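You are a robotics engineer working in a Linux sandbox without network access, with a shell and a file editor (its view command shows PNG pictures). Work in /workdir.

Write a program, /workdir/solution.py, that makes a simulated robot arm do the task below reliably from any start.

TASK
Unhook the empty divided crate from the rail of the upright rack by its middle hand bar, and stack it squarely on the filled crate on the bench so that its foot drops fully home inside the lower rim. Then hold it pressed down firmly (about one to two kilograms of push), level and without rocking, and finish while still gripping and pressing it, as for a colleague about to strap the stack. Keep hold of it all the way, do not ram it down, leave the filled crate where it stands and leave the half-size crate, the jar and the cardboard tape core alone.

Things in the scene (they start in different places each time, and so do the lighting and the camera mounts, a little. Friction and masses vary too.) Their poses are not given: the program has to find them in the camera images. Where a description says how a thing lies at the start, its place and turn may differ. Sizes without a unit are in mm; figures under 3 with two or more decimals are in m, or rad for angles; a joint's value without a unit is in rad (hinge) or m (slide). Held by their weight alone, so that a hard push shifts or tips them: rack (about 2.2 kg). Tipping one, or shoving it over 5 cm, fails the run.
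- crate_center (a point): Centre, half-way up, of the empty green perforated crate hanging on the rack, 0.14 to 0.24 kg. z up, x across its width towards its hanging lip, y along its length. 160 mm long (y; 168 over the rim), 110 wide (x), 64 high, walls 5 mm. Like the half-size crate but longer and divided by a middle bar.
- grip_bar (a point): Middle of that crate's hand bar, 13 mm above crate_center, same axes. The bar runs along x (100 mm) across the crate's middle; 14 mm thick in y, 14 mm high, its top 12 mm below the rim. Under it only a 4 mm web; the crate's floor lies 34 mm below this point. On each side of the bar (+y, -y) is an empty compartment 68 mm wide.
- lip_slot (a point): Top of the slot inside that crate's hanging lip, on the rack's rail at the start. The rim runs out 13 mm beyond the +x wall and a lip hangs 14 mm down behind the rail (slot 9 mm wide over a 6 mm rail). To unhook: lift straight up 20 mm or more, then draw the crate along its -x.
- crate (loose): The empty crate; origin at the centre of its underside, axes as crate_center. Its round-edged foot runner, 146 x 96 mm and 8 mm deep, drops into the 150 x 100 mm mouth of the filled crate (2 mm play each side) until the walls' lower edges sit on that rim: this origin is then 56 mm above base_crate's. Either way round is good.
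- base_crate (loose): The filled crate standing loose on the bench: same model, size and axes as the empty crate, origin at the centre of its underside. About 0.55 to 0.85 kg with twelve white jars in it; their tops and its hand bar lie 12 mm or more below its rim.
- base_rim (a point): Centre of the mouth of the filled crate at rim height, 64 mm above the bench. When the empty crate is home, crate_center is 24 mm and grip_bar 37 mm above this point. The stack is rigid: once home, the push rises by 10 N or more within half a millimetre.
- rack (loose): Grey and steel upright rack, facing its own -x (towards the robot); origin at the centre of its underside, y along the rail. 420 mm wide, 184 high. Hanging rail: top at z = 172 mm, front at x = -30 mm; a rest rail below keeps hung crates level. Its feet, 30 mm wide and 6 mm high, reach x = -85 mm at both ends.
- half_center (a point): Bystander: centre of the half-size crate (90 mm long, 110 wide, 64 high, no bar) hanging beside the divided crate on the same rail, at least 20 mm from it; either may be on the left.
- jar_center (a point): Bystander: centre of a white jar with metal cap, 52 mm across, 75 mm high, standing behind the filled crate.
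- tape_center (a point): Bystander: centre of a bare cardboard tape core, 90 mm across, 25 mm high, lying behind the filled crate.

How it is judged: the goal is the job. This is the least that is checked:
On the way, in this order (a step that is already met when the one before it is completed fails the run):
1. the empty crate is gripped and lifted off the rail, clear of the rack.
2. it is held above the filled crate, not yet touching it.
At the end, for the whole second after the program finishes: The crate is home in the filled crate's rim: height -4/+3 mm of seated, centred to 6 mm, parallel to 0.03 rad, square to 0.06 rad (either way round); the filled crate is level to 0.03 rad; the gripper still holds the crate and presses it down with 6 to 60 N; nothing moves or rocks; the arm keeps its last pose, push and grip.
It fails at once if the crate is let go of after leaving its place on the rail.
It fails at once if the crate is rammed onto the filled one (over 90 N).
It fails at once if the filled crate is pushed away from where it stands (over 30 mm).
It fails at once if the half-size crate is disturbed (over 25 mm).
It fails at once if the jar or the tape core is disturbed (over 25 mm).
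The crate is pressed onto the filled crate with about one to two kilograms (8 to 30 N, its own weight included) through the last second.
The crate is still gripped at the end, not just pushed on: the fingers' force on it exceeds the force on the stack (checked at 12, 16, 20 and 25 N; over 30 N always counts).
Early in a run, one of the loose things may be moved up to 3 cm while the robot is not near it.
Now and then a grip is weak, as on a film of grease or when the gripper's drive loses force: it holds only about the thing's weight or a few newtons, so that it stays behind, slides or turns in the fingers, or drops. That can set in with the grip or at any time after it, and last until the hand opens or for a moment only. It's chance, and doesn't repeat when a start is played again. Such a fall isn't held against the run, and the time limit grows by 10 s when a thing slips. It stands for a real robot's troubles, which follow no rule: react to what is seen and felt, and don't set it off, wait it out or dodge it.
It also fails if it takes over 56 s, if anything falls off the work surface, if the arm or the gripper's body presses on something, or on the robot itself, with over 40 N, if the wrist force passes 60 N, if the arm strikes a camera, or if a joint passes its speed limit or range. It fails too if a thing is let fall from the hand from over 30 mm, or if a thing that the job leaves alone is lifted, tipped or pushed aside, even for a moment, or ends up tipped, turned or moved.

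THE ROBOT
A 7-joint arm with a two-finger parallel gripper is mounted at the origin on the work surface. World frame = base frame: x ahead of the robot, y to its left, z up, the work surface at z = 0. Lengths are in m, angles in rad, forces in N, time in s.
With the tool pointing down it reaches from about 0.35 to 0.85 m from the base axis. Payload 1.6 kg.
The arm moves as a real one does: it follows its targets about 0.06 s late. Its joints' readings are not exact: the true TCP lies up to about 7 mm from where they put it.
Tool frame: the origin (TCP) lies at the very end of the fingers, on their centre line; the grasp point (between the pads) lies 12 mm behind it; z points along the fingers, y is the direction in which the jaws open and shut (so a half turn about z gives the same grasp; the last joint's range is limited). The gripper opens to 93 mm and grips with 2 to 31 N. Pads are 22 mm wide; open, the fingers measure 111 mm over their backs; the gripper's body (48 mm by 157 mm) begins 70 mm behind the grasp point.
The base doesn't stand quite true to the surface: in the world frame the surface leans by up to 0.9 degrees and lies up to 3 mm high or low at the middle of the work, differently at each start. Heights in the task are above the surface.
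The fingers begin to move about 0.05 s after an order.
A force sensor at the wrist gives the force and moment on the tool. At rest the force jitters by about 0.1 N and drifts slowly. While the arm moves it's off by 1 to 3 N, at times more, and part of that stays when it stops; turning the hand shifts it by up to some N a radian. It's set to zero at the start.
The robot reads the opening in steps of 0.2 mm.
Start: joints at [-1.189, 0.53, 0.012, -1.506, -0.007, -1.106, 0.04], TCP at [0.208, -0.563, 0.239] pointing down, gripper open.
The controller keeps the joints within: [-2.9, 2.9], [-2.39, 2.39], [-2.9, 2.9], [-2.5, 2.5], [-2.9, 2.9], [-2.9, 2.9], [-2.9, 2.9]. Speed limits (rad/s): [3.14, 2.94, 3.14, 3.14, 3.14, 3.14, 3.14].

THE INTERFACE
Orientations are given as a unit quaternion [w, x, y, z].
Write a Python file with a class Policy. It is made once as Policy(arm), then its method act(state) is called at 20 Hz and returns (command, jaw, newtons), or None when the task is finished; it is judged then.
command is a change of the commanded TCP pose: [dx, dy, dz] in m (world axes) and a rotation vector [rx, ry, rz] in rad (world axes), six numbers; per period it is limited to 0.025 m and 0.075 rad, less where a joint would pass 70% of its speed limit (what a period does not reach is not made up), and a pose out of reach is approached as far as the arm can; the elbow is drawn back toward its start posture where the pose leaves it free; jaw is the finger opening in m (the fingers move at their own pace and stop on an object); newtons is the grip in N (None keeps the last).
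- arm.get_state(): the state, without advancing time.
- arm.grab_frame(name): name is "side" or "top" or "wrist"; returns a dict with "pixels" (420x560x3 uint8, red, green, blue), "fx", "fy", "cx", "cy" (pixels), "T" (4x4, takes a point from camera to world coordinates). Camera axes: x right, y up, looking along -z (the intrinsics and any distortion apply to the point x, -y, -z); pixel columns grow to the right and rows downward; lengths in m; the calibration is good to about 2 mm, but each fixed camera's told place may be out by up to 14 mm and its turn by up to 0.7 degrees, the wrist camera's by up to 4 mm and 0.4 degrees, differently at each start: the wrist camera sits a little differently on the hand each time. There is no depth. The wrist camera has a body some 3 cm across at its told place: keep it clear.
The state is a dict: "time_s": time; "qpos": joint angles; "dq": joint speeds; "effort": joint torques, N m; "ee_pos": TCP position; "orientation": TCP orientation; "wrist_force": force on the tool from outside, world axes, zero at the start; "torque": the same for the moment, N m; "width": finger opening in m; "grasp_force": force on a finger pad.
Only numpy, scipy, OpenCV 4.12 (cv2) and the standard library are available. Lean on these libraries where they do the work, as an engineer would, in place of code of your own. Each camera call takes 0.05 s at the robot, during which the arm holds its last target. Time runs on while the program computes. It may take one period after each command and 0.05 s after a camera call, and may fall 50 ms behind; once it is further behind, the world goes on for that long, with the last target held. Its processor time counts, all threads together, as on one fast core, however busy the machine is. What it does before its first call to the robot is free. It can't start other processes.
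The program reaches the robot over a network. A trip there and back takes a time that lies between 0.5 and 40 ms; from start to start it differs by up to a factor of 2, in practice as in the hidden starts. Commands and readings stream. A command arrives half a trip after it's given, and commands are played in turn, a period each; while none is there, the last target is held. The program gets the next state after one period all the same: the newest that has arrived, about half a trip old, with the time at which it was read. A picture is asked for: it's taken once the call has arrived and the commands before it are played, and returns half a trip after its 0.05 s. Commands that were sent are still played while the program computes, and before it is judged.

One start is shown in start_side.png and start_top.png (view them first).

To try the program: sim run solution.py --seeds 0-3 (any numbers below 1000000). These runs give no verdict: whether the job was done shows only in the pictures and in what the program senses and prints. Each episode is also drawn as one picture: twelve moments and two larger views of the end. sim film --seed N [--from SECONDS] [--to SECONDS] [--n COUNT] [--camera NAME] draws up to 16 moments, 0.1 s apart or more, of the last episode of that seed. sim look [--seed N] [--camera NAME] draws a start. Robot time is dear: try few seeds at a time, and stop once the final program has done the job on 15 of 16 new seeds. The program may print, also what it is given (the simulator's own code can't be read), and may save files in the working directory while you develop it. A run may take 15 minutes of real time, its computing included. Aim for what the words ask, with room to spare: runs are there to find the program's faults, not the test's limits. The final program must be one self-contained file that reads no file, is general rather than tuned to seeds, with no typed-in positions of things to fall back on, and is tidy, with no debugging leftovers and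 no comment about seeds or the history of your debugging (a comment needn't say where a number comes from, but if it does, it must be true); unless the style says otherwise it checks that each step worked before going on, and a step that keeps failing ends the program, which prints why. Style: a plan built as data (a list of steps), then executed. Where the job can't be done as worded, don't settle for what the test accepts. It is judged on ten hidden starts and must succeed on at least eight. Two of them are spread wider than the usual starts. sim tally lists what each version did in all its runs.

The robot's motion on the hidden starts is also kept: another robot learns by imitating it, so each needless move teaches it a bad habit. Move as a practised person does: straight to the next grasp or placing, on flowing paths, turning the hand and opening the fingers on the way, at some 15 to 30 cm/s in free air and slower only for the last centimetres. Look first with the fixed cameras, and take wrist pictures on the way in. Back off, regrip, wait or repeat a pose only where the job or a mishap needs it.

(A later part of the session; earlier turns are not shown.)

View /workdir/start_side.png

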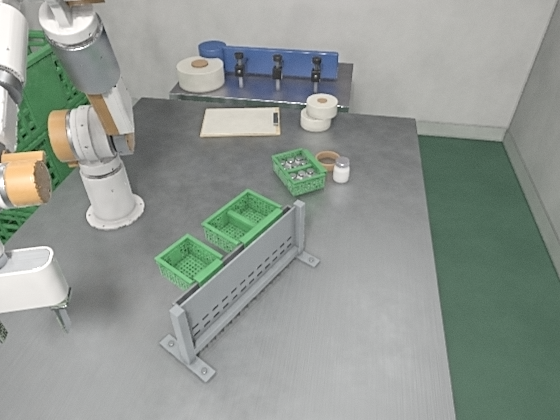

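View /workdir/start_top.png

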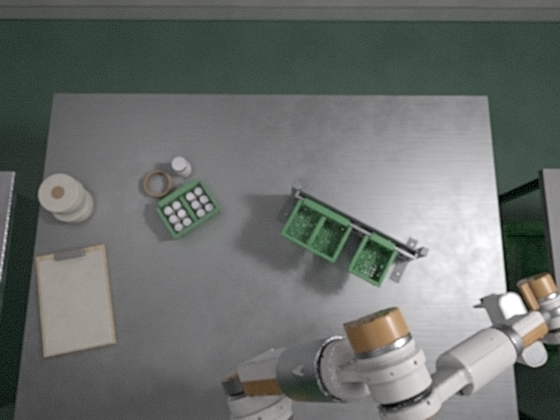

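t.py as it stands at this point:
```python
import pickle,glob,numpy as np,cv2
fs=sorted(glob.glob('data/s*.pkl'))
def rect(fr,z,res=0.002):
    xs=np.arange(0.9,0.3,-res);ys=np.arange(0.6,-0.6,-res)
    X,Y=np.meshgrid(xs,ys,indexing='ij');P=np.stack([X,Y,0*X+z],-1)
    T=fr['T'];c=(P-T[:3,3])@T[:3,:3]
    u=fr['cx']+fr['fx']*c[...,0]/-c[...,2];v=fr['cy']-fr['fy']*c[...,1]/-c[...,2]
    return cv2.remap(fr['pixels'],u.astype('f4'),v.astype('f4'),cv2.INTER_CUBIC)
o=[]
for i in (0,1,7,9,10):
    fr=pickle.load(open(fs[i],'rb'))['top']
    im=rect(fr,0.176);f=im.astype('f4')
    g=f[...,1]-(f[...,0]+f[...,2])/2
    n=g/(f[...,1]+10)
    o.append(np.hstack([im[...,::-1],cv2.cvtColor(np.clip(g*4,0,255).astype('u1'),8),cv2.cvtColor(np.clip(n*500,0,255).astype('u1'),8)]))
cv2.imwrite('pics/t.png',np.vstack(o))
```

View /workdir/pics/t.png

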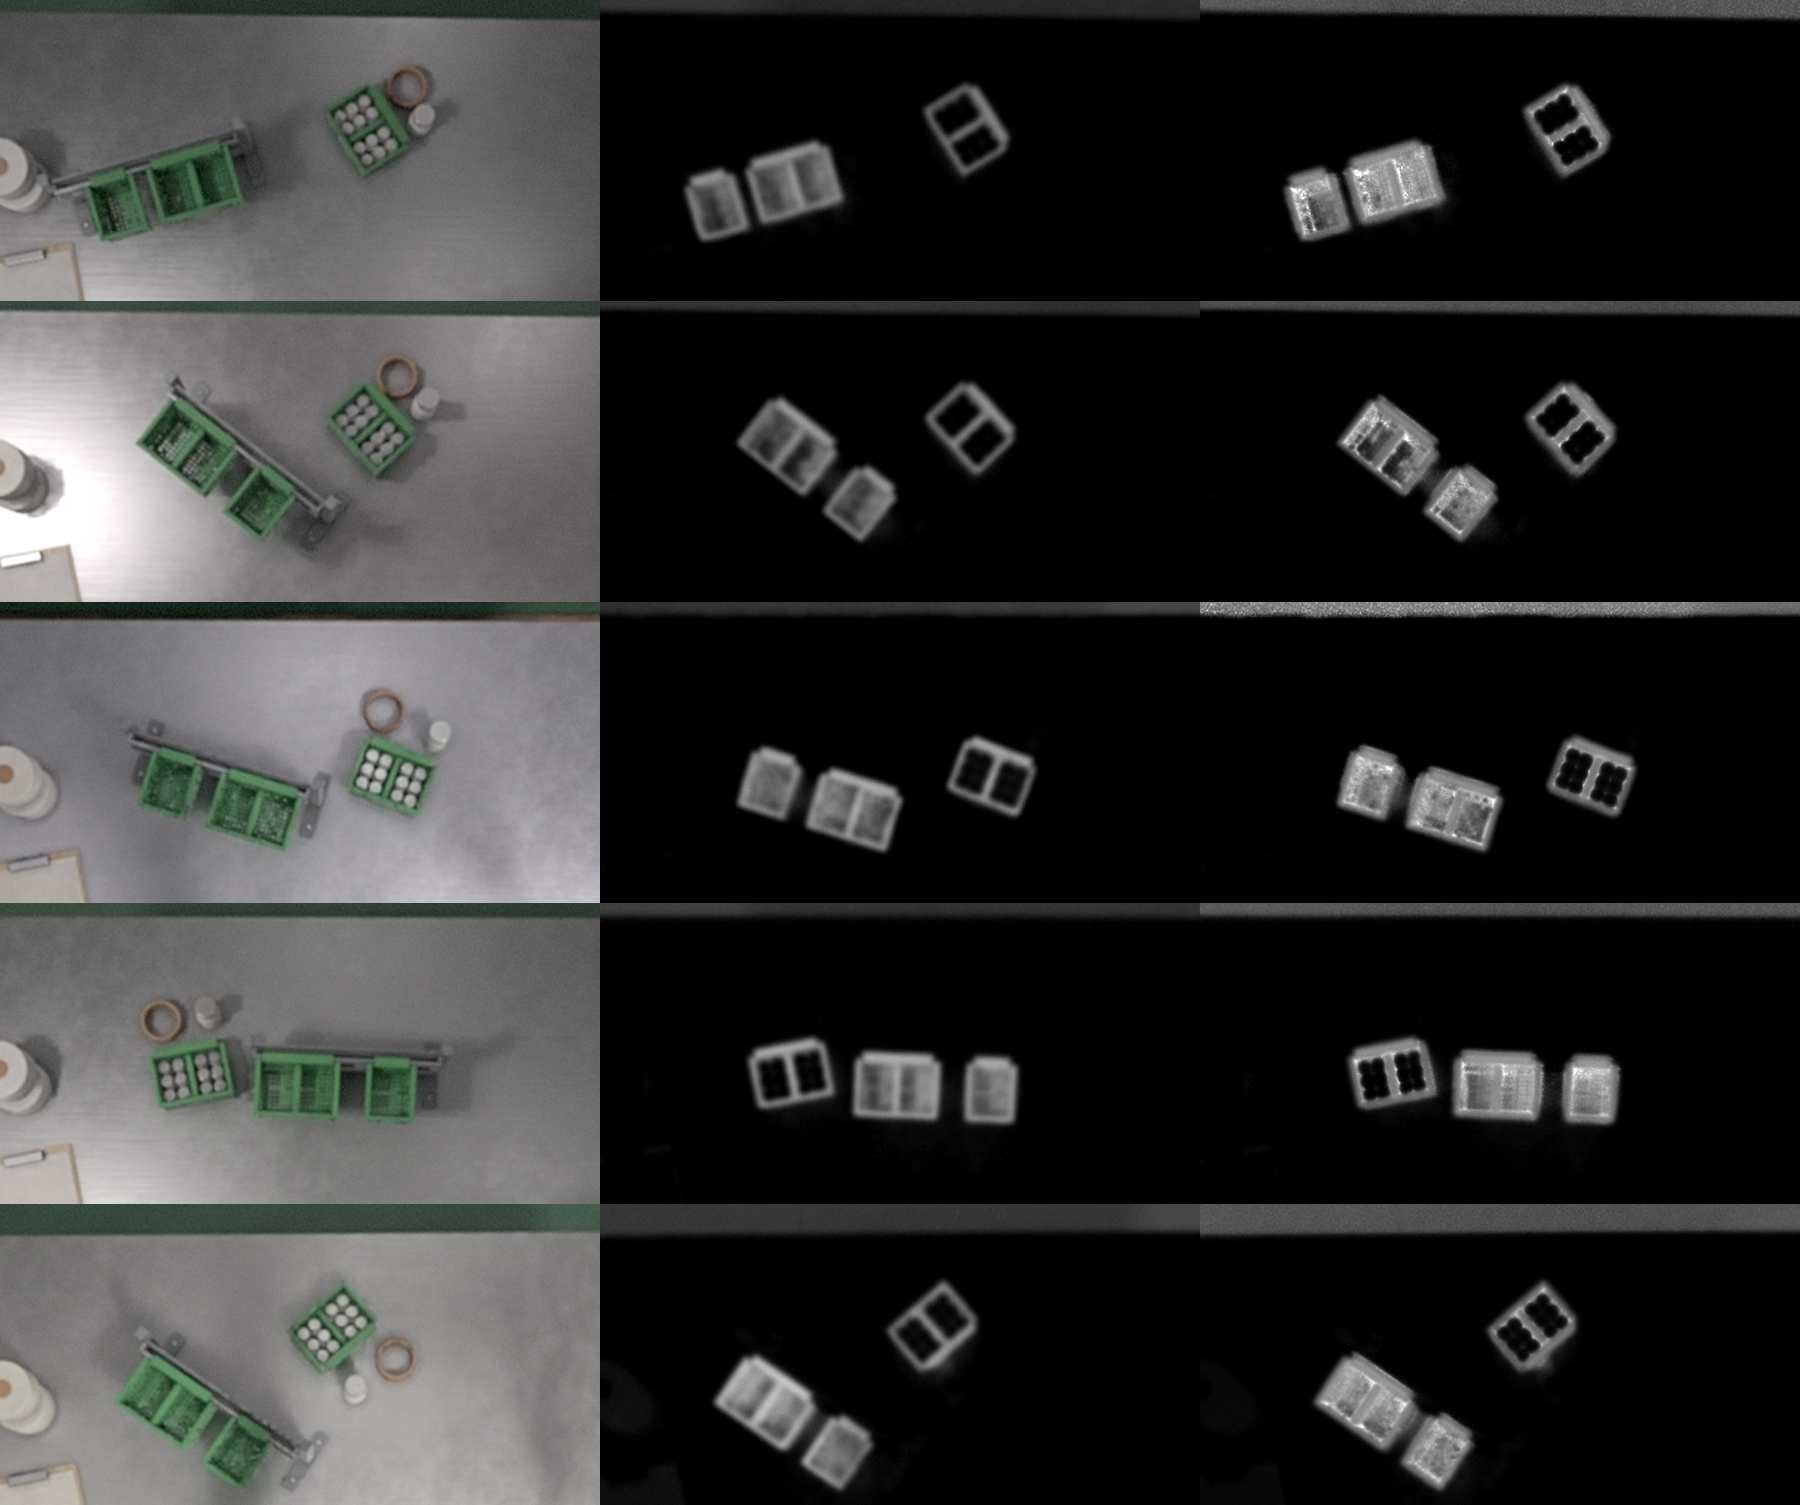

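```bash
cd /workdir; cat > coarse.py <<'E'
import numpy as np,cv2
def project(fr,P):
    T=fr['T'];c=(P-T[:3,3])@T[:3,:3]
    return np.stack([fr['cx']+fr['fx']*c[...,0]/-c[...,2],fr['cy']-fr['fy']*c[...,1]/-c[...,2]],-1)
def green(fr):
    f=fr['pixels'].astype('f4');return f[...,1]-(f[...,0]+f[...,2])/2
RES=0.004
def template(yaw,fill):
    s=np.arange(-120,121)*0.001
    X,Y=np.meshgrid(s,s,indexing='ij')
    x=np.cos(yaw)*X+np.sin(yaw)*Y;y=np.abs(-np.sin(yaw)*X+np.cos(yaw)*Y)
    t=(((np.abs(x)<.059)&(y<.084))|((x>0)&(x<.072)&(y<.074))).astype('f4')
    t[(np.abs(x)<.049)&(y<.074)&(y>.008)]=fill
    return cv2.GaussianBlur(t,(0,0),4)[::4,::4].copy()
YAWS=np.radians(np.arange(-180,180,6))
TP={f:[template(y,f) for y in YAWS] for f in (0.05,0.6)}
def find(fr,z,fill,lim=4):
    xs=np.arange(0.15,1.0,RES);ys=np.arange(-0.7,0.7,RES)
    X,Y=np.meshgrid(xs,ys,indexing='ij');uv=project(fr,np.stack([X,Y,0*X+z],-1)).astype('f4')
    g=cv2.remap(np.maximum(green(fr),0),uv[...,0],uv[...,1],cv2.INTER_LINEAR)
    best=(-1,)
    for yaw,t in zip(YAWS,TP[fill]):
        if abs(yaw)>lim: continue
        m=cv2.matchTemplate(g,t,cv2.TM_CCOEFF_NORMED);_,v,_,(j,i)=cv2.minMaxLoc(m)
        if v>best[0]:best=(v,xs[i+30],ys[j+30],yaw)
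    return np.array(best)
if __name__=='__main__':
    import pickle,glob,time
    np.set_printoptions(precision=3,suppress=True)
    for f in sorted(glob.glob('data/s*.pkl')):
        fr=pickle.load(open(f,'rb'))['top'];t=time.process_time()
        print(find(fr,.176,.6,1.5),find(fr,.064,.05),time.process_time()-t)
E
python3 coarse.py
```

```text
[0.9   0.53  0.212 0.314] [ 0.941  0.678 -0.136 -1.047] 0.19996440300000007
[ 0.879  0.61   0.228 -0.628] [ 0.954  0.682 -0.148 -0.838] 0.1634197020000001
[ 0.962  0.414 -0.428  0.   ] [0.947 0.658 0.084 0.419] 0.1359058099999999
[ 0.949  0.446 -0.22   0.105] [0.928 0.63  0.156 2.827] 0.16055344500000013
[0.957 0.43  0.36  0.105] [ 0.943  0.562 -0.18  -0.314] 0.17917818099999994
[ 0.936  0.398 -0.36  -0.314] [ 0.943  0.646  0.12  -0.524] 0.13028525400000013
[0.965 0.586 0.248 0.105] [ 0.928  0.642 -0.228 -0.628] 0.12922750699999996
[ 0.946  0.482  0.092 -0.314] [ 0.946  0.574 -0.196 -0.419] 0.14312451199999998
[ 0.962  0.43  -0.404 -0.105] [ 0.936  0.562  0.356 -1.571] 0.11887540099999994
[0.966 0.53  0.008 0.   ] [0.954 0.582 0.24  0.209] 0.12171773199999958
[ 0.882  0.502  0.272 -0.628] [ 0.926  0.694 -0.064 -2.409] 0.1457452629999998
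[0.96  0.43  0.24  0.105] [ 0.921  0.63  -0.324  1.361] 0.15568375000000012
```

```bash
cd /workdir; mkdir -p probe; (sed '/^if __name__/,$d' coarse.py; cat <<'E'
import pickle,os
from scipy.spatial.transform import Rotation as R
def down(yaw): return R.from_euler('z',yaw)*R.from_euler('x',np.pi)
class Policy:
    def __init__(s,arm): s.arm=arm;s.g=s.run();s.log=[];s.fr=[]
    def act(s,st):
        s.st=st
        try: c=next(s.g)
        except StopIteration:
            pickle.dump((s.log,s.fr,s.c,s.b),open('/workdir/probe/p%d.pkl'%len(os.listdir('/workdir/probe')),'wb'));return None
        s.log.append((st,s.p.copy(),s.r.as_quat()));return c
    def snap(s,tag):
        f=s.arm.grab_frame('wrist');f['tag']=tag;f['st0']=s.st;f['st1']=s.arm.get_state();s.fr.append(f)
    def move(s,p,r,n,snaps=()):
        p0,r0=s.p,s.r;w=(r*r0.inv()).as_rotvec()
        for i in range(1,n+1):
            u=i/n;u=u*u*(3-2*u);q=p0+(np.array(p)-p0)*u;rr=R.from_rotvec(w*u)*r0
            c=np.r_[q-s.p,(rr*s.r.inv()).as_rotvec()];s.p,s.r=q,rr
            yield c,0.05,31
            if i in snaps: s.snap('mov')
    def run(s):
        s.p=s.st['ee_pos'].copy();s.r=R.from_quat(s.st['orientation'],scalar_first=True)
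        fr=s.arm.grab_frame('top');c=s.c=find(fr,.176,.6,1.5);b=s.b=find(fr,.064,.05)
        e=np.array([np.cos(c[3]),np.sin(c[3]),0]);C=np.array([c[1],c[2],0])
        yield from s.move(C+[0,0,.28],down(c[3]),70,(50,58,64))
        yield from s.move(s.p,s.r,8);s.snap('hi')
        yield from s.move(C+[0,0,.20],down(c[3]),15,(7,))
        yield from s.move(s.p,s.r,8);s.snap('lo')
        yield from s.move(C+[0,0,.25]-.05*e,down(c[3]),15)
        y=(b[3]+np.pi/2)%np.pi-np.pi/2;e=np.array([np.cos(y),np.sin(y),0]);B=np.array([b[1],b[2],0])
        yield from s.move(B+[0,0,.23]-.08*e,down(y),45,(35,))
        yield from s.move(s.p,s.r,8);s.snap('bhi')
        yield from s.move(B+[0,0,.13]-.04*e,down(y),15,(7,))
        yield from s.move(s.p,s.r,8);s.snap('blo')
E
) > probe.py; sim run probe.py --seeds 0-0;sim run probe.py --seeds 3-3; cat > t.py <<'E'
import pickle,cv2,numpy as np
for k in (0,1):
    log,fr,c,b=pickle.load(open('probe/p%d.pkl'%k,'rb'))
    ims=[f['pixels'][...,::-1] for f in fr];ims+= [ims[0]*0]*2
    cv2.imwrite('pics/p%d.png'%k,np.vstack([np.hstack(ims[i:i+3]) for i in range(0,12,3)]))
E
python3 t.py
```

View /workdir/pics/p0.png

View /workdir/pics/p1.png

```text
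seed 0: ran (11.67 s)
  peaks (forces smoothed over 0.04 s; joint_speed as a share of its limit): {'wrist_N': 2.65, 'joint_speed': 0.2}
seed 0 drawn, picture: /workdir/pics/film_13_0.png
1 run
seed 3: ran (11.77 s)
  peaks (forces smoothed over 0.04 s; joint_speed as a share of its limit): {'wrist_N': 2.27, 'joint_speed': 0.19}
seed 3 drawn, picture: /workdir/pics/film_14_3.png
1 run
```

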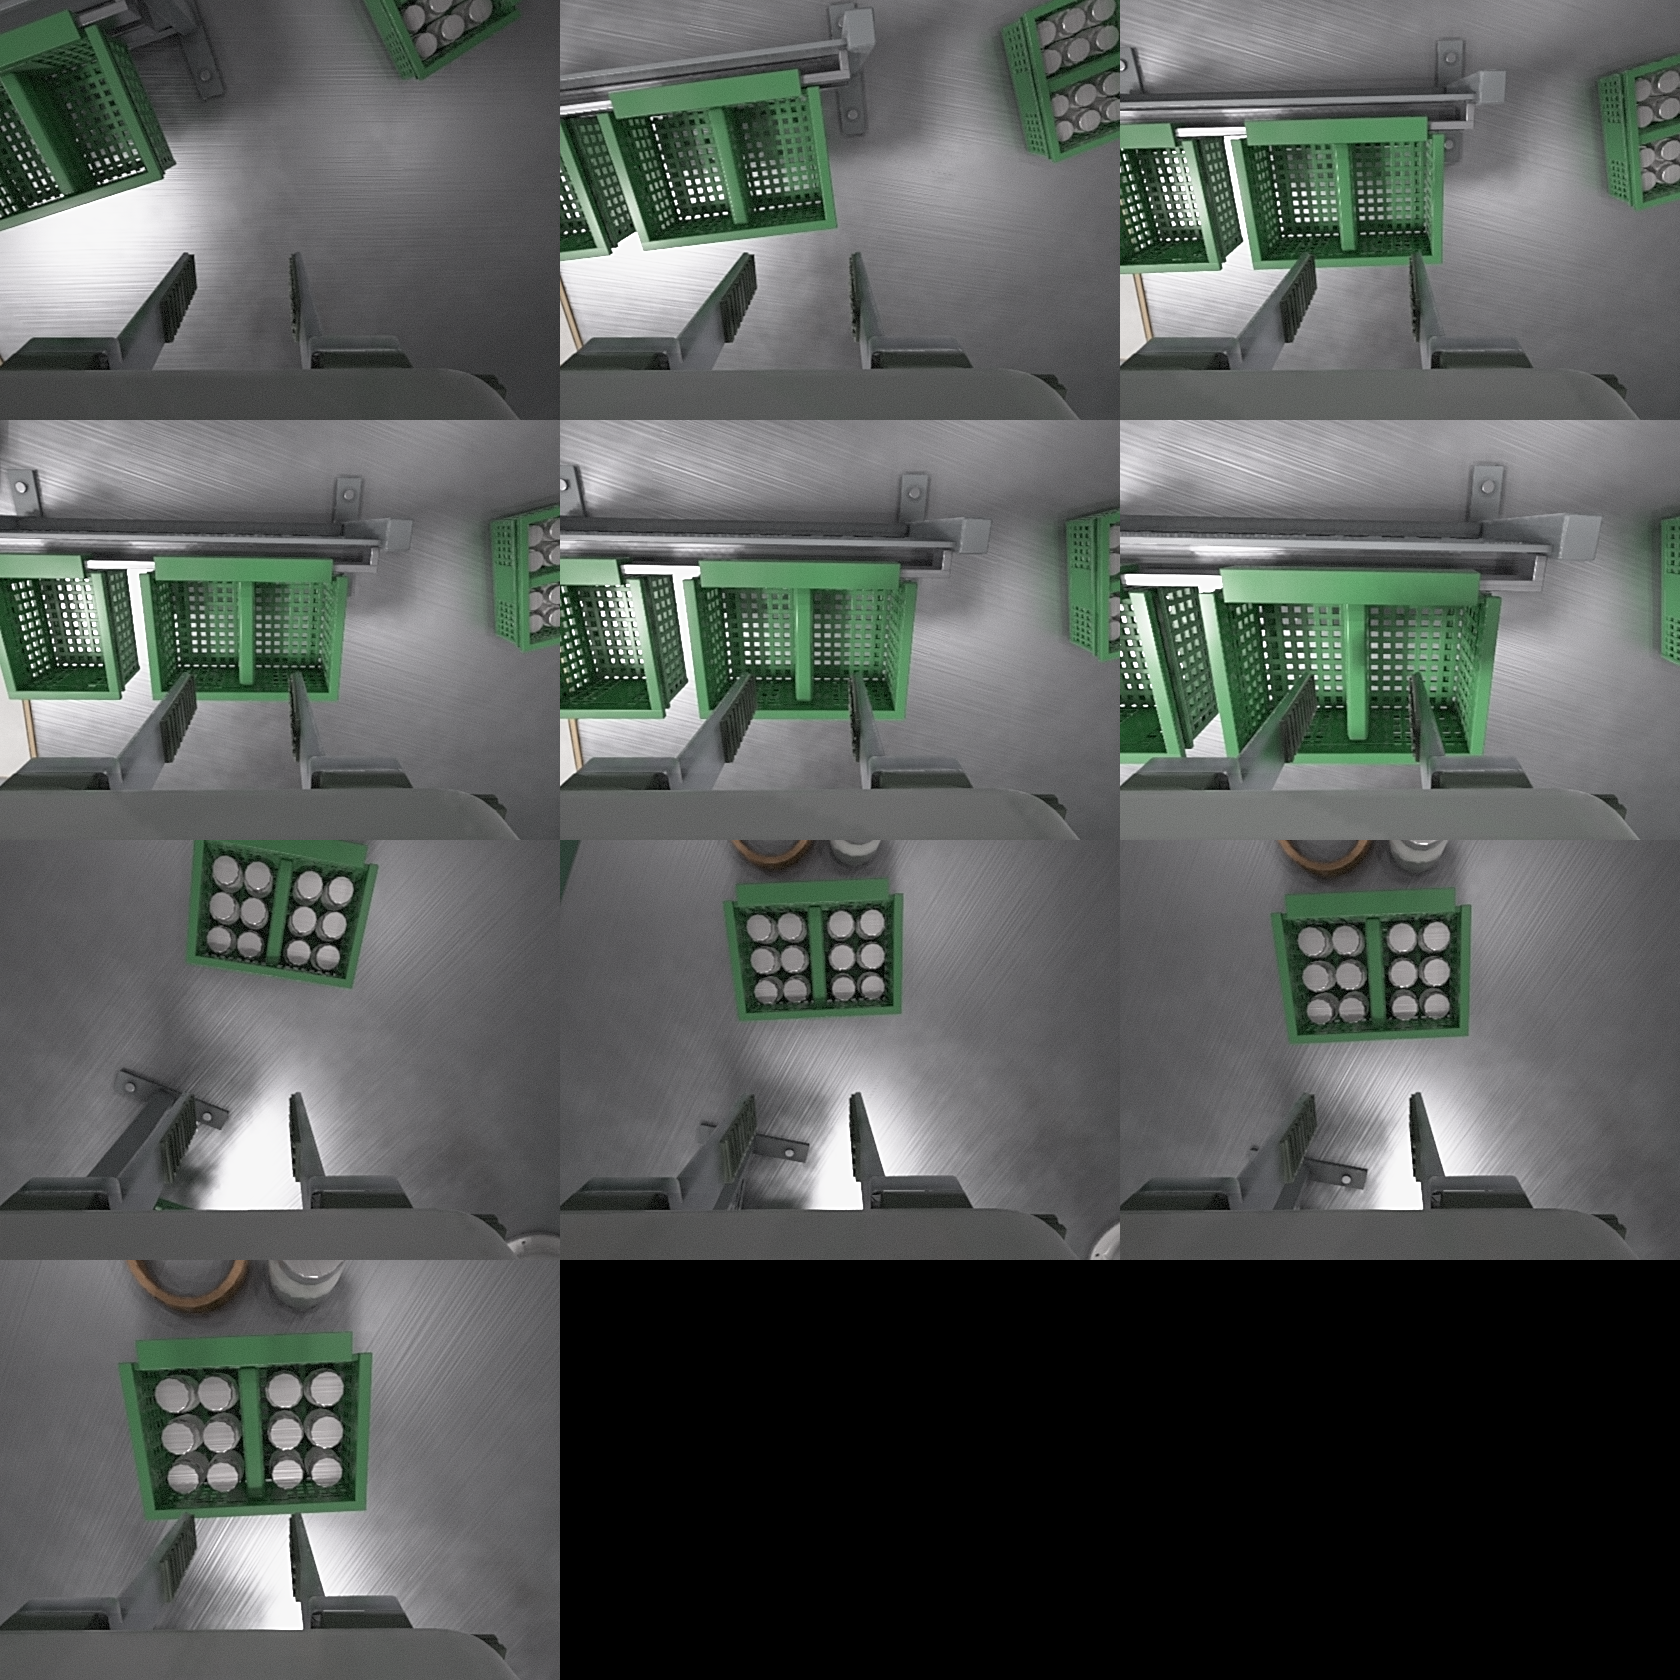

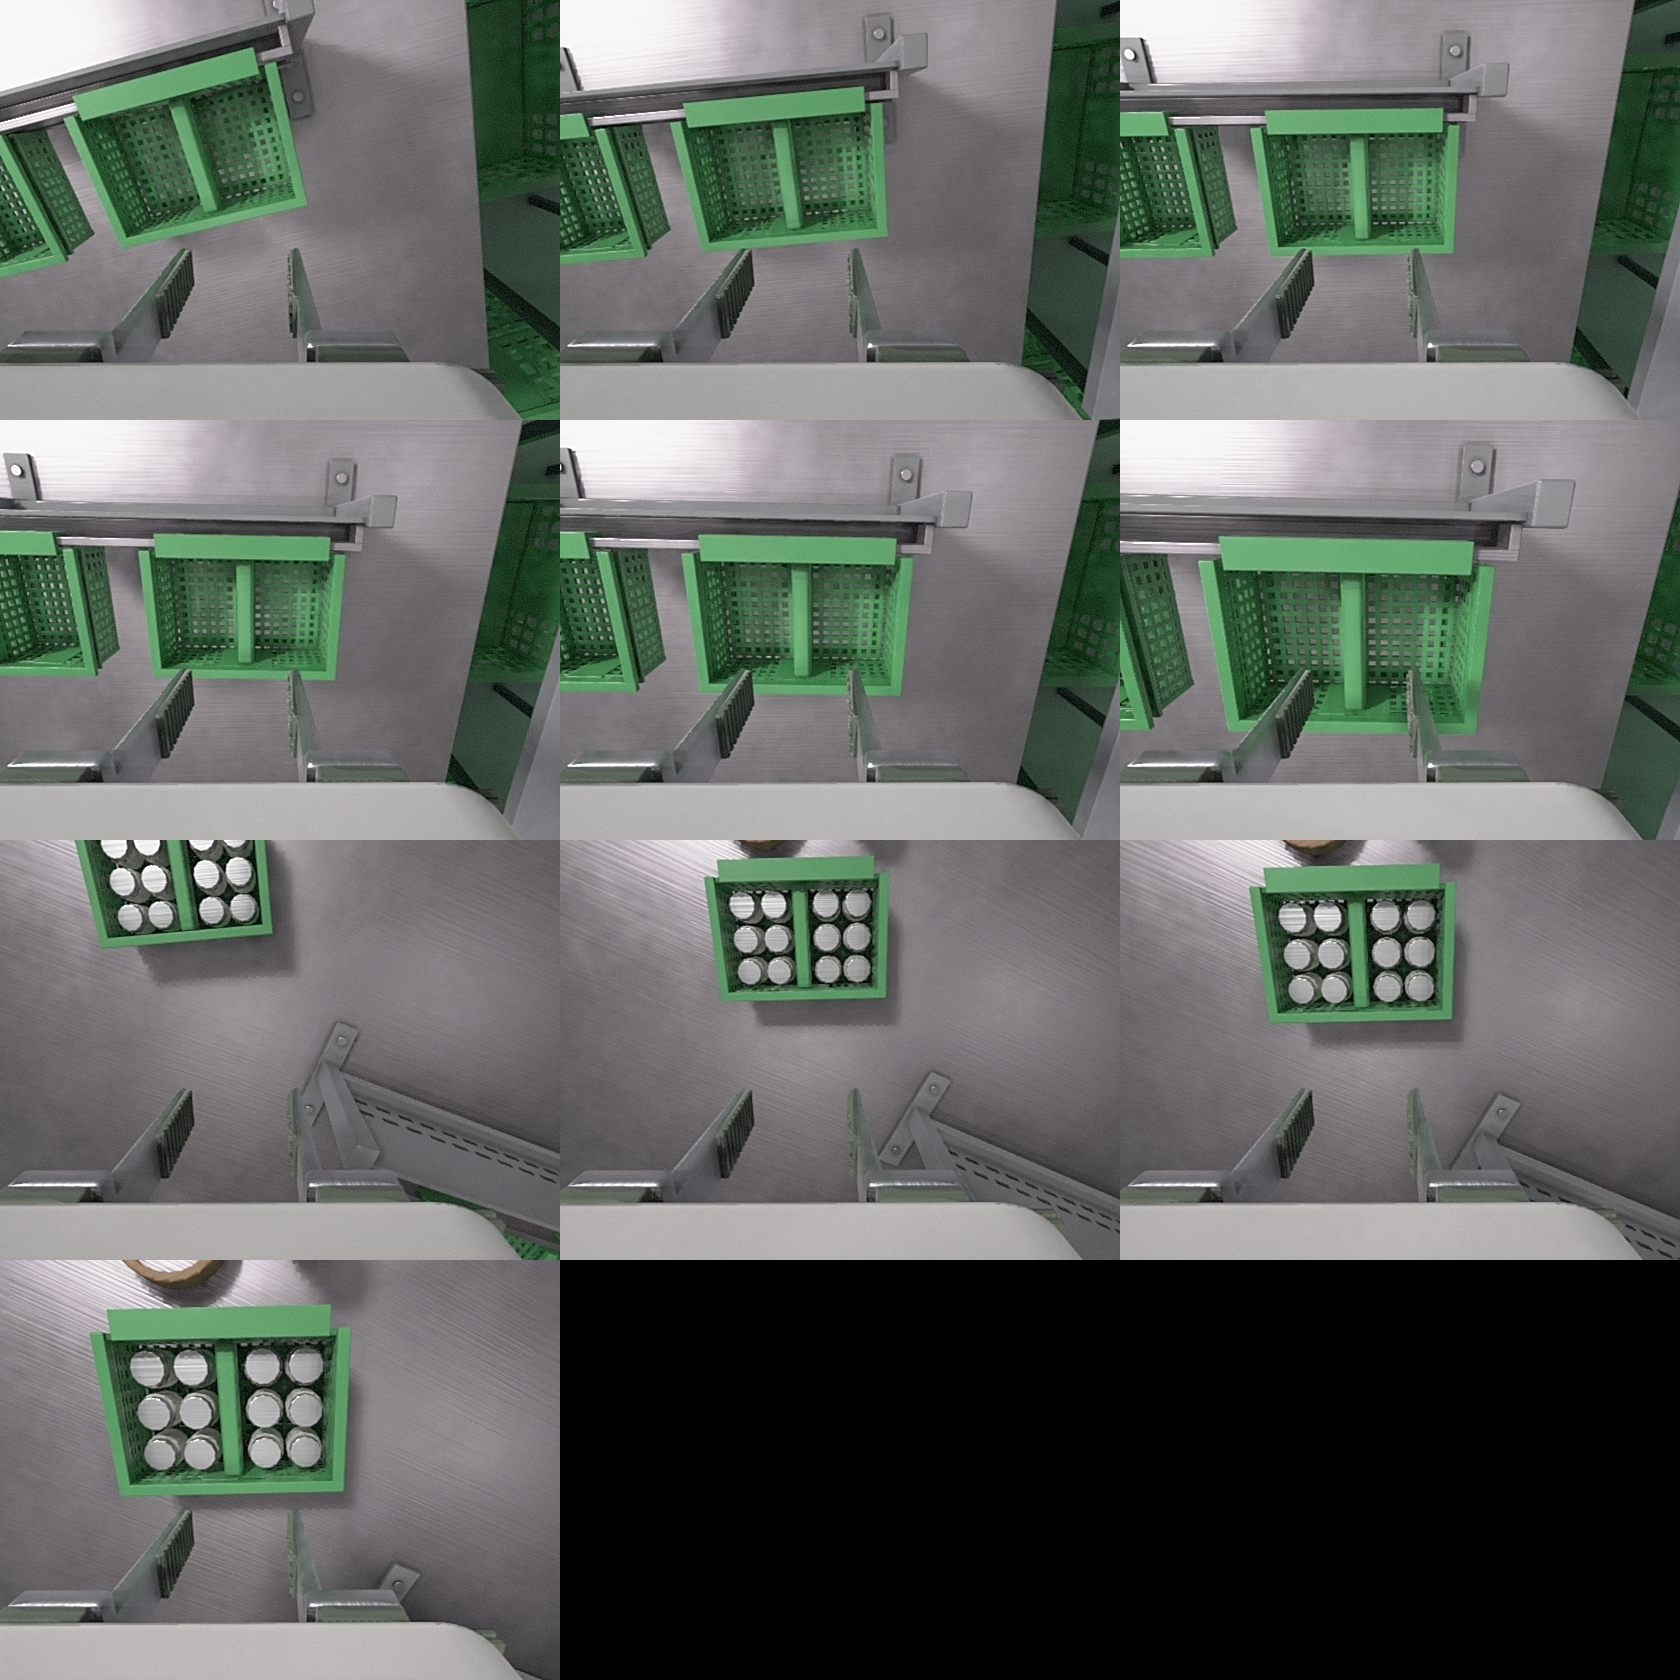

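```bash
cd /workdir; cat > t.py <<'E'
import pickle,cv2,numpy as np
from coarse import *
from scipy.spatial.transform import Rotation as R
np.set_printoptions(precision=4,suppress=True,linewidth=160)
log,fr,c,b=pickle.load(open('probe/p1.pkl','rb'))
o=[]
for f in (fr[5],fr[9]):
    im=f['pixels'][30:330,50:410]
    g=green(f)[30:330,50:410]
    o.append(cv2.resize(np.hstack([im[...,::-1],cv2.cvtColor(np.clip(g*3,0,255).astype('u1'),8)]),None,fx=2.6,fy=2.6,interpolation=cv2.INTER_CUBIC))
cv2.imwrite('pics/t.png',np.vstack(o))
for f in fr:
    s=f['st1'];H=np.eye(4);H[:3,:3]=R.from_quat(s['orientation'],scalar_first=True).as_matrix();H[:3,3]=s['ee_pos']
    print(f['tag'],f['st0']['time_s'],s['time_s'],(np.linalg.inv(H)@f['T'])[:3,3])
for st,p,q in log[::4]:
    print('%.3f'%st['time_s'],1000*(st['ee_pos']-p),(R.from_quat(st['orientation'],scalar_first=True)*R.from_quat(q).inv()).as_rotvec(),st['wrist_force'].round(2),st['torque'].round(3),round(st['width'],4))
E
python3 t.py
```

View /workdir/pics/t.png

```text
mov 2.5667 2.6417 [ 0.0764  0.0247 -0.1497]
mov 3.0417 3.125 [ 0.0769  0.0233 -0.15  ]
mov 3.425 3.5083 [ 0.0778  0.0221 -0.1501]
hi 4.2083 4.2917 [ 0.0797  0.0203 -0.1504]
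mov 4.6417 4.7167 [ 0.0798  0.0205 -0.1585]
lo 5.5167 5.5917 [ 0.0796  0.0203 -0.1503]
mov 8.0917 8.1667 [ 0.0708  0.0294 -0.1511]
bhi 9.0667 9.15 [ 0.0796  0.0204 -0.1506]
mov 9.5 9.5833 [ 0.0759  0.0206 -0.1628]
blo 10.3833 10.4667 [ 0.0796  0.0203 -0.1509]
0.000 [-0.1246 -0.0816 -0.0252] [ 0.     -0.     -0.0007] [0. 0. 0.] [-0.002 -0.002 -0.004] 0.0932
0.267 [-2.8203 -1.9569 -0.2889] [-0.0005 -0.0002 -0.0147] [-0.34  0.2  -0.25] [ 0.003  0.014 -0.004] 0.0678
0.467 [-4.4989 -3.5835 -0.4349] [-0.0014 -0.0006 -0.0261] [-0.15 -0.58 -0.1 ] [-0.002  0.011 -0.005] 0.0504
0.667 [-6.0507 -4.2103 -1.0242] [-0.0007 -0.0002 -0.0357] [ 0.03  0.28 -0.05] [-0.002  0.003 -0.005] 0.0499
0.867 [-7.4851 -5.0195 -1.3846] [-0.0004 -0.0001 -0.0442] [ 0.45  0.49 -0.46] [ 0.001 -0.002 -0.005] 0.0499
1.067 [-8.7038 -5.7422 -1.6556] [-0.0003 -0.     -0.0513] [-0.01  0.24 -0.54] [0.001 0.005 0.001] 0.0499
1.267 [-9.6261 -6.3248 -1.858 ] [-0.0002 -0.     -0.0567] [-0.09  0.16  0.14] [ 0.001  0.008 -0.007] 0.0499
1.467 [-10.2798  -6.7459  -1.9887] [-0.0002 -0.     -0.0606] [ 0.19 -0.18 -0.31] [ 0.001  0.002 -0.005] 0.0499
1.667 [-10.6441  -6.9838  -2.0711] [-0.0002 -0.     -0.0627] [-0.58 -0.01  0.05] [ 0.004  0.007 -0.008] 0.0499
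1.867 [-10.7266  -7.0281  -2.0904] [-0.0002 -0.     -0.0632] [ 0.08 -0.4  -0.47] [-0.002 -0.004 -0.007] 0.0499
2.067 [-10.7501  -6.5477  -2.3518] [ 0.0005  0.0005 -0.062 ] [-1.07 -0.19  0.29] [-0.004 -0.002 -0.004] 0.0499
2.267 [-10.4902  -5.9484  -2.549 ] [ 0.001   0.001  -0.0591] [ 0.52  0.08 -0.15] [ 0.001  0.003 -0.006] 0.0499
2.467 [-9.458  -5.8828 -2.0282] [ 0.0002  0.0003 -0.0548] [-0.48 -0.04  0.04] [ 0.001 -0.004 -0.   ] 0.0499
2.742 [-8.293  -5.2996 -1.6677] [-0.0002  0.0003 -0.0473] [-0.65 -0.36 -0.27] [-0.023  0.052 -0.001] 0.0499
2.942 [-6.939  -4.6246 -1.0136] [-0.0005 -0.0007 -0.0412] [-0.28 -0.28 -0.66] [ 0.01  -0.004 -0.001] 0.0499
3.225 [-5.3689 -3.3992 -0.8648] [-0.0004 -0.     -0.0303] [-0.61 -0.64 -0.03] [-0.013  0.042 -0.002] 0.0499
3.425 [-3.3172 -2.3321 -0.5601] [-0.0005 -0.0003 -0.02  ] [-0.55  0.17 -0.17] [ 0.002 -0.004 -0.01 ] 0.0499
3.708 [-1.6748 -1.0955 -0.2177] [-0.0003  0.0002 -0.0081] [-0.27  0.12 -0.16] [ 0.005  0.    -0.007] 0.0499
3.908 [0.0916 0.0272 0.0427] [-0.0002 -0.0001  0.0004] [-0.38  0.14 -0.34] [ 0.01   0.    -0.001] 0.0499
4.108 [-0.211  -0.1521  0.0229] [-0.0002  0.0001 -0.0002] [-0.3   0.01 -0.15] [0.004 0.004 0.001] 0.0499
4.392 [-0.0162 -0.0606  8.1705] [-0.0002 -0.0001  0.0002] [-0.55  0.09  0.17] [0.026 0.025 0.002] 0.0499
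4.592 [ 0.375  -0.7838 19.955 ] [-0.0026 -0.0023 -0.0004] [0.18 0.02 0.63] [ 0.001  0.006 -0.005] 0.0499
4.867 [ 1.3793 -1.0867 19.5319] [-0.0033 -0.0038  0.0005] [-0.01  0.4   0.48] [-0.016 -0.032  0.003] 0.0499
5.067 [-0.3626  0.1525  5.2367] [ 0.0009  0.001  -0.0001] [ 0.47 -0.51 -0.47] [ 0.     0.007 -0.001] 0.0499
5.267 [-0.4953  0.4422 -1.3186] [0.0018 0.0018 0.0002] [-0.   -0.06 -0.51] [-0.001  0.012 -0.009] 0.0499
5.467 [-0.0435 -0.0829  0.4937] [-0.0008 -0.0007  0.    ] [-0.29  0.1  -0.21] [ 0.006  0.008 -0.009] 0.0499
5.742 [ 7.9805  0.0689 -7.6181] [ 0.0002 -0.0007  0.0012] [ 0.01  0.25 -0.33] [-0.003 -0.013 -0.009] 0.0499
5.942 [ 12.8687   0.3488 -12.7274] [0.0005 0.0004 0.0017] [ 0.2   0.66 -0.4 ] [ 0.01  -0.004  0.   ] 0.0499
6.142 [ 9.7017 -0.353  -8.2668] [-0.0024 -0.0017 -0.0004] [-0.37 -0.7  -0.13] [0.009 0.014 0.002] 0.0499
6.342 [ 0.5522 -1.2502  0.1449] [-0.0024 -0.0016 -0.0019] [-0.67  0.02 -0.05] [0.006 0.025 0.003] 0.0499
6.542 [ -6.709  -13.2126   0.2976] [ 0.0002  0.0006 -0.013 ] [-0.71 -0.49 -0.4 ] [-0.037  0.019  0.   ] 0.0499
6.742 [-11.1066 -22.6951  -0.2776] [ 0.0016  0.0019 -0.021 ] [ 0.13  0.08 -0.18] [-0.019  0.01  -0.   ] 0.0499
6.942 [-14.6035 -30.3192   1.3248] [ 0.0004 -0.     -0.0283] [-0.34  0.05 -0.28] [-0.012  0.005  0.006] 0.0499
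7.142 [-17.1495 -35.5068   1.6694] [ 0.0006 -0.0002 -0.0328] [ 0.64 -0.07 -1.5 ] [-0.002  0.01   0.005] 0.0499
7.342 [-18.5996 -38.2966   2.0084] [ 0.0005 -0.0003 -0.035 ] [-0.41 -0.82  0.29] [-0.002 -0.     0.002] 0.0499
7.542 [-18.8832 -38.5693   2.3657] [ 0.0003 -0.0008 -0.0347] [ 0.52 -0.45 -0.37] [0.005 0.002 0.009] 0.0499
7.742 [-18.6808 -36.1624   2.1012] [ 0.0004 -0.0006 -0.032 ] [-0.43 -0.53  0.08] [ 0.009  0.002 -0.001] 0.0499
7.942 [-16.5667 -31.4917   1.7544] [ 0.0006 -0.0003 -0.0274] [-0.86  0.42  0.39] [0.019 0.003 0.004] 0.0499
8.217 [ -8.7869 -14.7177  -0.0769] [ 0.003  -0.0002 -0.0094] [ 0.13  1.31 -0.61] [ 0.121 -0.046  0.003] 0.0499
8.417 [ -8.3609 -17.7572   1.8795] [-0.0006 -0.0017 -0.0168] [-0.22 -0.38 -0.14] [ 0.02  -0.012  0.006] 0.0499
8.617 [-2.2338 -2.9651 -0.5875] [ 0.0008  0.0012 -0.0016] [-0.37  0.53 -0.31] [ 0.047 -0.006 -0.001] 0.0499
8.817 [-0.2725 -0.3023 -0.2358] [-0.0009  0.0005 -0.0001] [-0.24 -0.11 -0.45] [ 0.007  0.009 -0.01 ] 0.0499
9.017 [-0.1726 -0.804   0.6098] [-0.0006 -0.001  -0.0011] [-0.19 -0.16 -0.28] [0.008 0.01  0.003] 0.0499
9.300 [-5.3462 -2.4125 15.8867] [ 0.0001 -0.002  -0.0001] [-0.79 -0.28  0.97] [ 0.009  0.029 -0.   ] 0.0499
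9.500 [-8.6635 -3.925  25.1487] [ 0.0006 -0.0019 -0.0006] [ 0.24 -1.11  1.05] [-0.     0.011  0.001] 0.0499
9.783 [-6.4253 -3.3295 23.3359] [ 0.0006 -0.0061 -0.0003] [-0.49  0.06  0.82] [ 0.004 -0.008  0.002] 0.0499
9.983 [-2.008  -0.316   0.2291] [-0.0001  0.0045  0.0004] [-0.08 -0.52 -1.64] [ 0.017 -0.016 -0.006] 0.0499
10.183 [-0.0008 -0.3048 -0.0253] [-0.0007 -0.0002 -0.0001] [-0.36 -0.02 -0.13] [0.003 0.009 0.003] 0.0499
```

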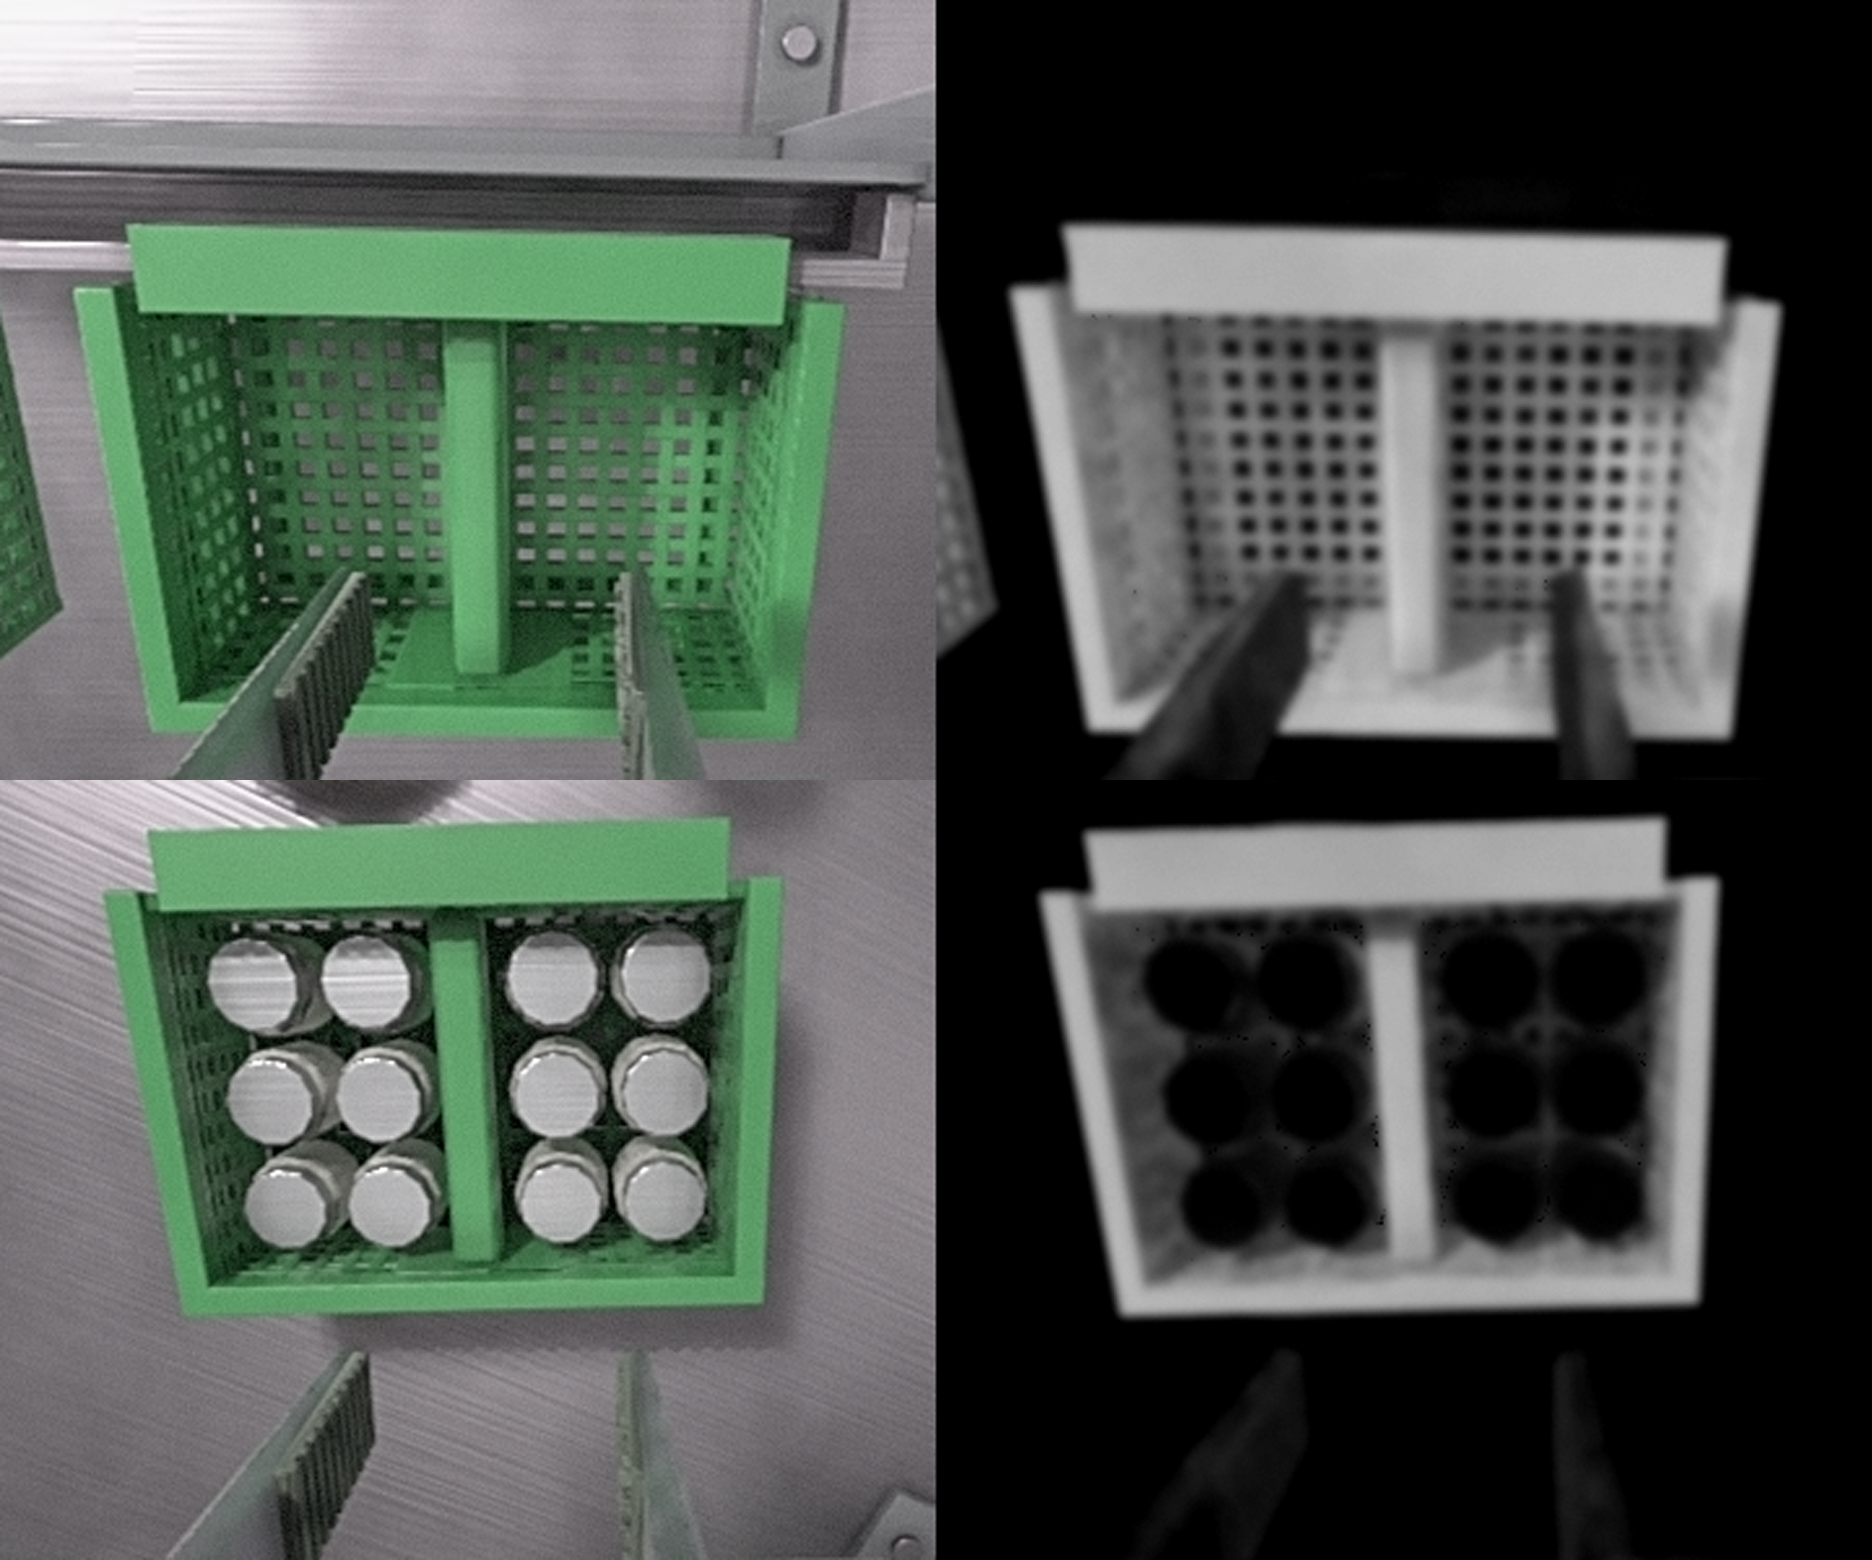

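```bash
cd /workdir; cat > t.py <<'E'
import pickle,cv2,numpy as np
from coarse import *
from scipy.spatial.transform import Rotation as R
from scipy.optimize import least_squares
from scipy.ndimage import map_coordinates
np.set_printoptions(precision=2,suppress=True,linewidth=160)
# top edges: name, endpoints as functions of params
def edges(p):
    xn,xe,xl,yl,zl=p
    z=.064
    return [((xn,-.08,z),(xn,.08,z),(-1,0)),((-.054,.084,z),(.05,.084,z),(0,1)),((-.054,-.084,z),(.05,-.084,z),(0,-1)),
      ((xl,-.066,zl),(xl,.066,zl),(1,0)),((.059,yl,zl),(.066,yl,zl),(0,1)),((.059,-yl,zl),(.066,-yl,zl),(0,-1)),((xe,.077,z),(xe,.081,z),(1,0)),((xe,-.077,z),(xe,-.081,z),(1,0))]
def pts(p):
    P=[];N=[];I=[]
    for k,(a,b,n) in enumerate(edges(p)):
        m=30 if k<4 else 4
        P+=list(np.linspace(a,b,m));N+=[(*n,0)]*m;I+=[k]*m
    return np.array(P),np.array(N,float),np.array(I)
def W(x,P): return R.from_rotvec(x[3:]).apply(P)+x[:3]
def meas(f,x,p,rng):
    g=green(f);P,N,I=pts(p);uv=project(f,W(x,P));n=project(f,W(x,P+.001*N))-uv
    t=project(f,W(x,P+.001*np.cross(N,[0,0,1])))-uv;t/=np.linalg.norm(t,axis=1)[:,None];n-=t*(n*t).sum(1)[:,None];n/=np.linalg.norm(n,axis=1)[:,None]
    s=np.arange(-rng,rng+.1,.25);q=uv[:,None]+s[None,:,None]*n[:,None]
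    pr=map_coordinates(g,[q[...,1],q[...,0]],order=1);ref=np.percentile(g[g>15],75)
    d=np.zeros(len(P));ok=np.zeros(len(P),bool)
    for i,v in enumerate(pr):
        c=np.nonzero((v[:-1]>ref/2)&(v[1:]<=ref/2))[0]
        if not len(c):continue
        j=c[-1];a=v[max(j-14,0)];b=v[min(j+14,len(v)-1)]
        if b>.2*ref:continue
        w=v[max(j-14,0):j+15];d[i]=s[max(j-14,0)]+.25*(((w-b)/(a-b)).sum()-.5);ok[i]=1
    return uv+d[:,None]*n,n,ok
p=np.array([-.059,.055,.068,.072,.064])
for k in (0,1):
  log,fr,c,b=pickle.load(open('probe/p%d.pkl'%k,'rb'))
  for i in (1,2,3,4,5,7,8,9):
    f=fr[i];o=c if i<6 else b
    l=find(f,.176 if i<6 else .064,.6 if i<6 else .05)
    x=np.array([l[1],l[2],.112 if i<6 else 0,0,0,l[3]])
    for rng in (16,10,7,7):
        e,n,ok=meas(f,x,p,rng)
        fn=lambda x,p:((project(f,W(x,pts(p)[0]))-e)*n).sum(1)[ok]
        x=least_squares(lambda x:np.r_[fn(x,p),x[3:5]*(300 if rng>7 else 1)],x,loss='soft_l1',f_scale=.3,x_scale=[1,1,1,10,10,10]).x
    r=fn(x,p);I=pts(p)[2][ok]
    print(k,i,f['tag'],x[:3]*1000,np.degrees(R.from_rotvec(x[3:]).as_euler('xyz')),ok.sum(),np.array([np.median(r[I==j]) if (I==j).any() else np.nan for j in range(8)]),'%.2f'%np.median(abs(r)))
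E
python3 t.py
```

```text
0 1 mov [520.94 217.12 117.9 ] [ 0.13 -0.3  16.92] 110 [-0.04  0.04 -0.06 -0.07  0.15  2.03  0.05  0.33] 0.11
0 2 mov [518.61 217.4  116.22] [ 0.55  1.   17.09] 129 [-0.1   0.08  0.08 -0.15  0.6   1.15  1.11  0.56] 0.19
0 3 hi [517.95 217.68 115.63] [ 1.05  1.28 16.95] 128 [-0.05  0.01  0.02 -0.12  0.56  1.23  1.1   0.43] 0.14
0 4 mov [518.24 217.37 115.91] [ 1.11  1.03 16.92] 127 [-0.03 -0.01 -0.04 -0.12  0.83  1.5   1.25  0.7 ] 0.15
0 5 lo [518.26 216.6  116.14] [ 1.28  0.98 16.81] 99 [ 0.05 -0.11 -0.07 -0.1   0.77  1.92  0.71  0.36] 0.17
0 7 bhi [ 676.56 -128.14    0.74] [  1.04   0.99 -57.51] 136 [-0.12  0.05  0.04 -0.17  1.81  1.61  0.4   0.79] 0.11
0 8 mov [ 676.3  -128.45    0.95] [  1.29   1.   -57.54] 136 [-0.12 -0.01  0.01 -0.14  1.81  1.79  0.61  0.87] 0.11
0 9 blo [ 675.79 -129.46    1.29] [  1.32   0.61 -57.6 ] 136 [ 0.02 -0.05 -0.05 -0.06  2.26  2.28  0.71  0.89] 0.10
1 1 mov [ 424.2  -418.2   108.28] [-0.02 -0.98 -1.04] 135 [-0.08  0.09 -0.   -0.05  1.84  1.69 -0.06 -0.01] 0.11
1 2 mov [ 424.02 -417.7   107.84] [ 0.23 -0.97 -1.1 ] 132 [-0.07  0.09 -0.02 -0.03  1.82  1.64 -0.13  0.04] 0.11
1 3 hi [ 423.94 -417.74  107.74] [ 0.06 -0.86 -1.1 ] 132 [-0.12  0.08 -0.02 -0.02  1.81  1.48 -0.12  0.07] 0.12
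1 4 mov [ 423.62 -417.77  107.56] [ 0.26 -0.86 -1.09] 128 [-0.07  0.05 -0.02 -0.05  1.9   1.69  0.09  0.16] 0.11
1 5 lo [ 423.19 -417.94  107.44] [ 0.42 -0.98 -1.15] 126 [-0.12  0.05 -0.05 -0.09  2.34  2.09  0.34  0.27] 0.16
1 7 bhi [663.1  104.08   1.79] [-0.22 -0.68 25.26] 136 [-0.06  0.   -0.01 -0.07  1.82  1.71  0.39  0.51] 0.07
1 8 mov [662.92 103.88   1.68] [-0.11 -0.71 25.26] 136 [-0.06  0.03 -0.02 -0.06  1.9   1.88  0.34  0.59] 0.07
1 9 blo [662.72 103.67   1.58] [ 0.21 -0.99 25.24] 136 [-0.01 -0.05 -0.06 -0.06  2.31  2.27  0.4   0.54] 0.08
```

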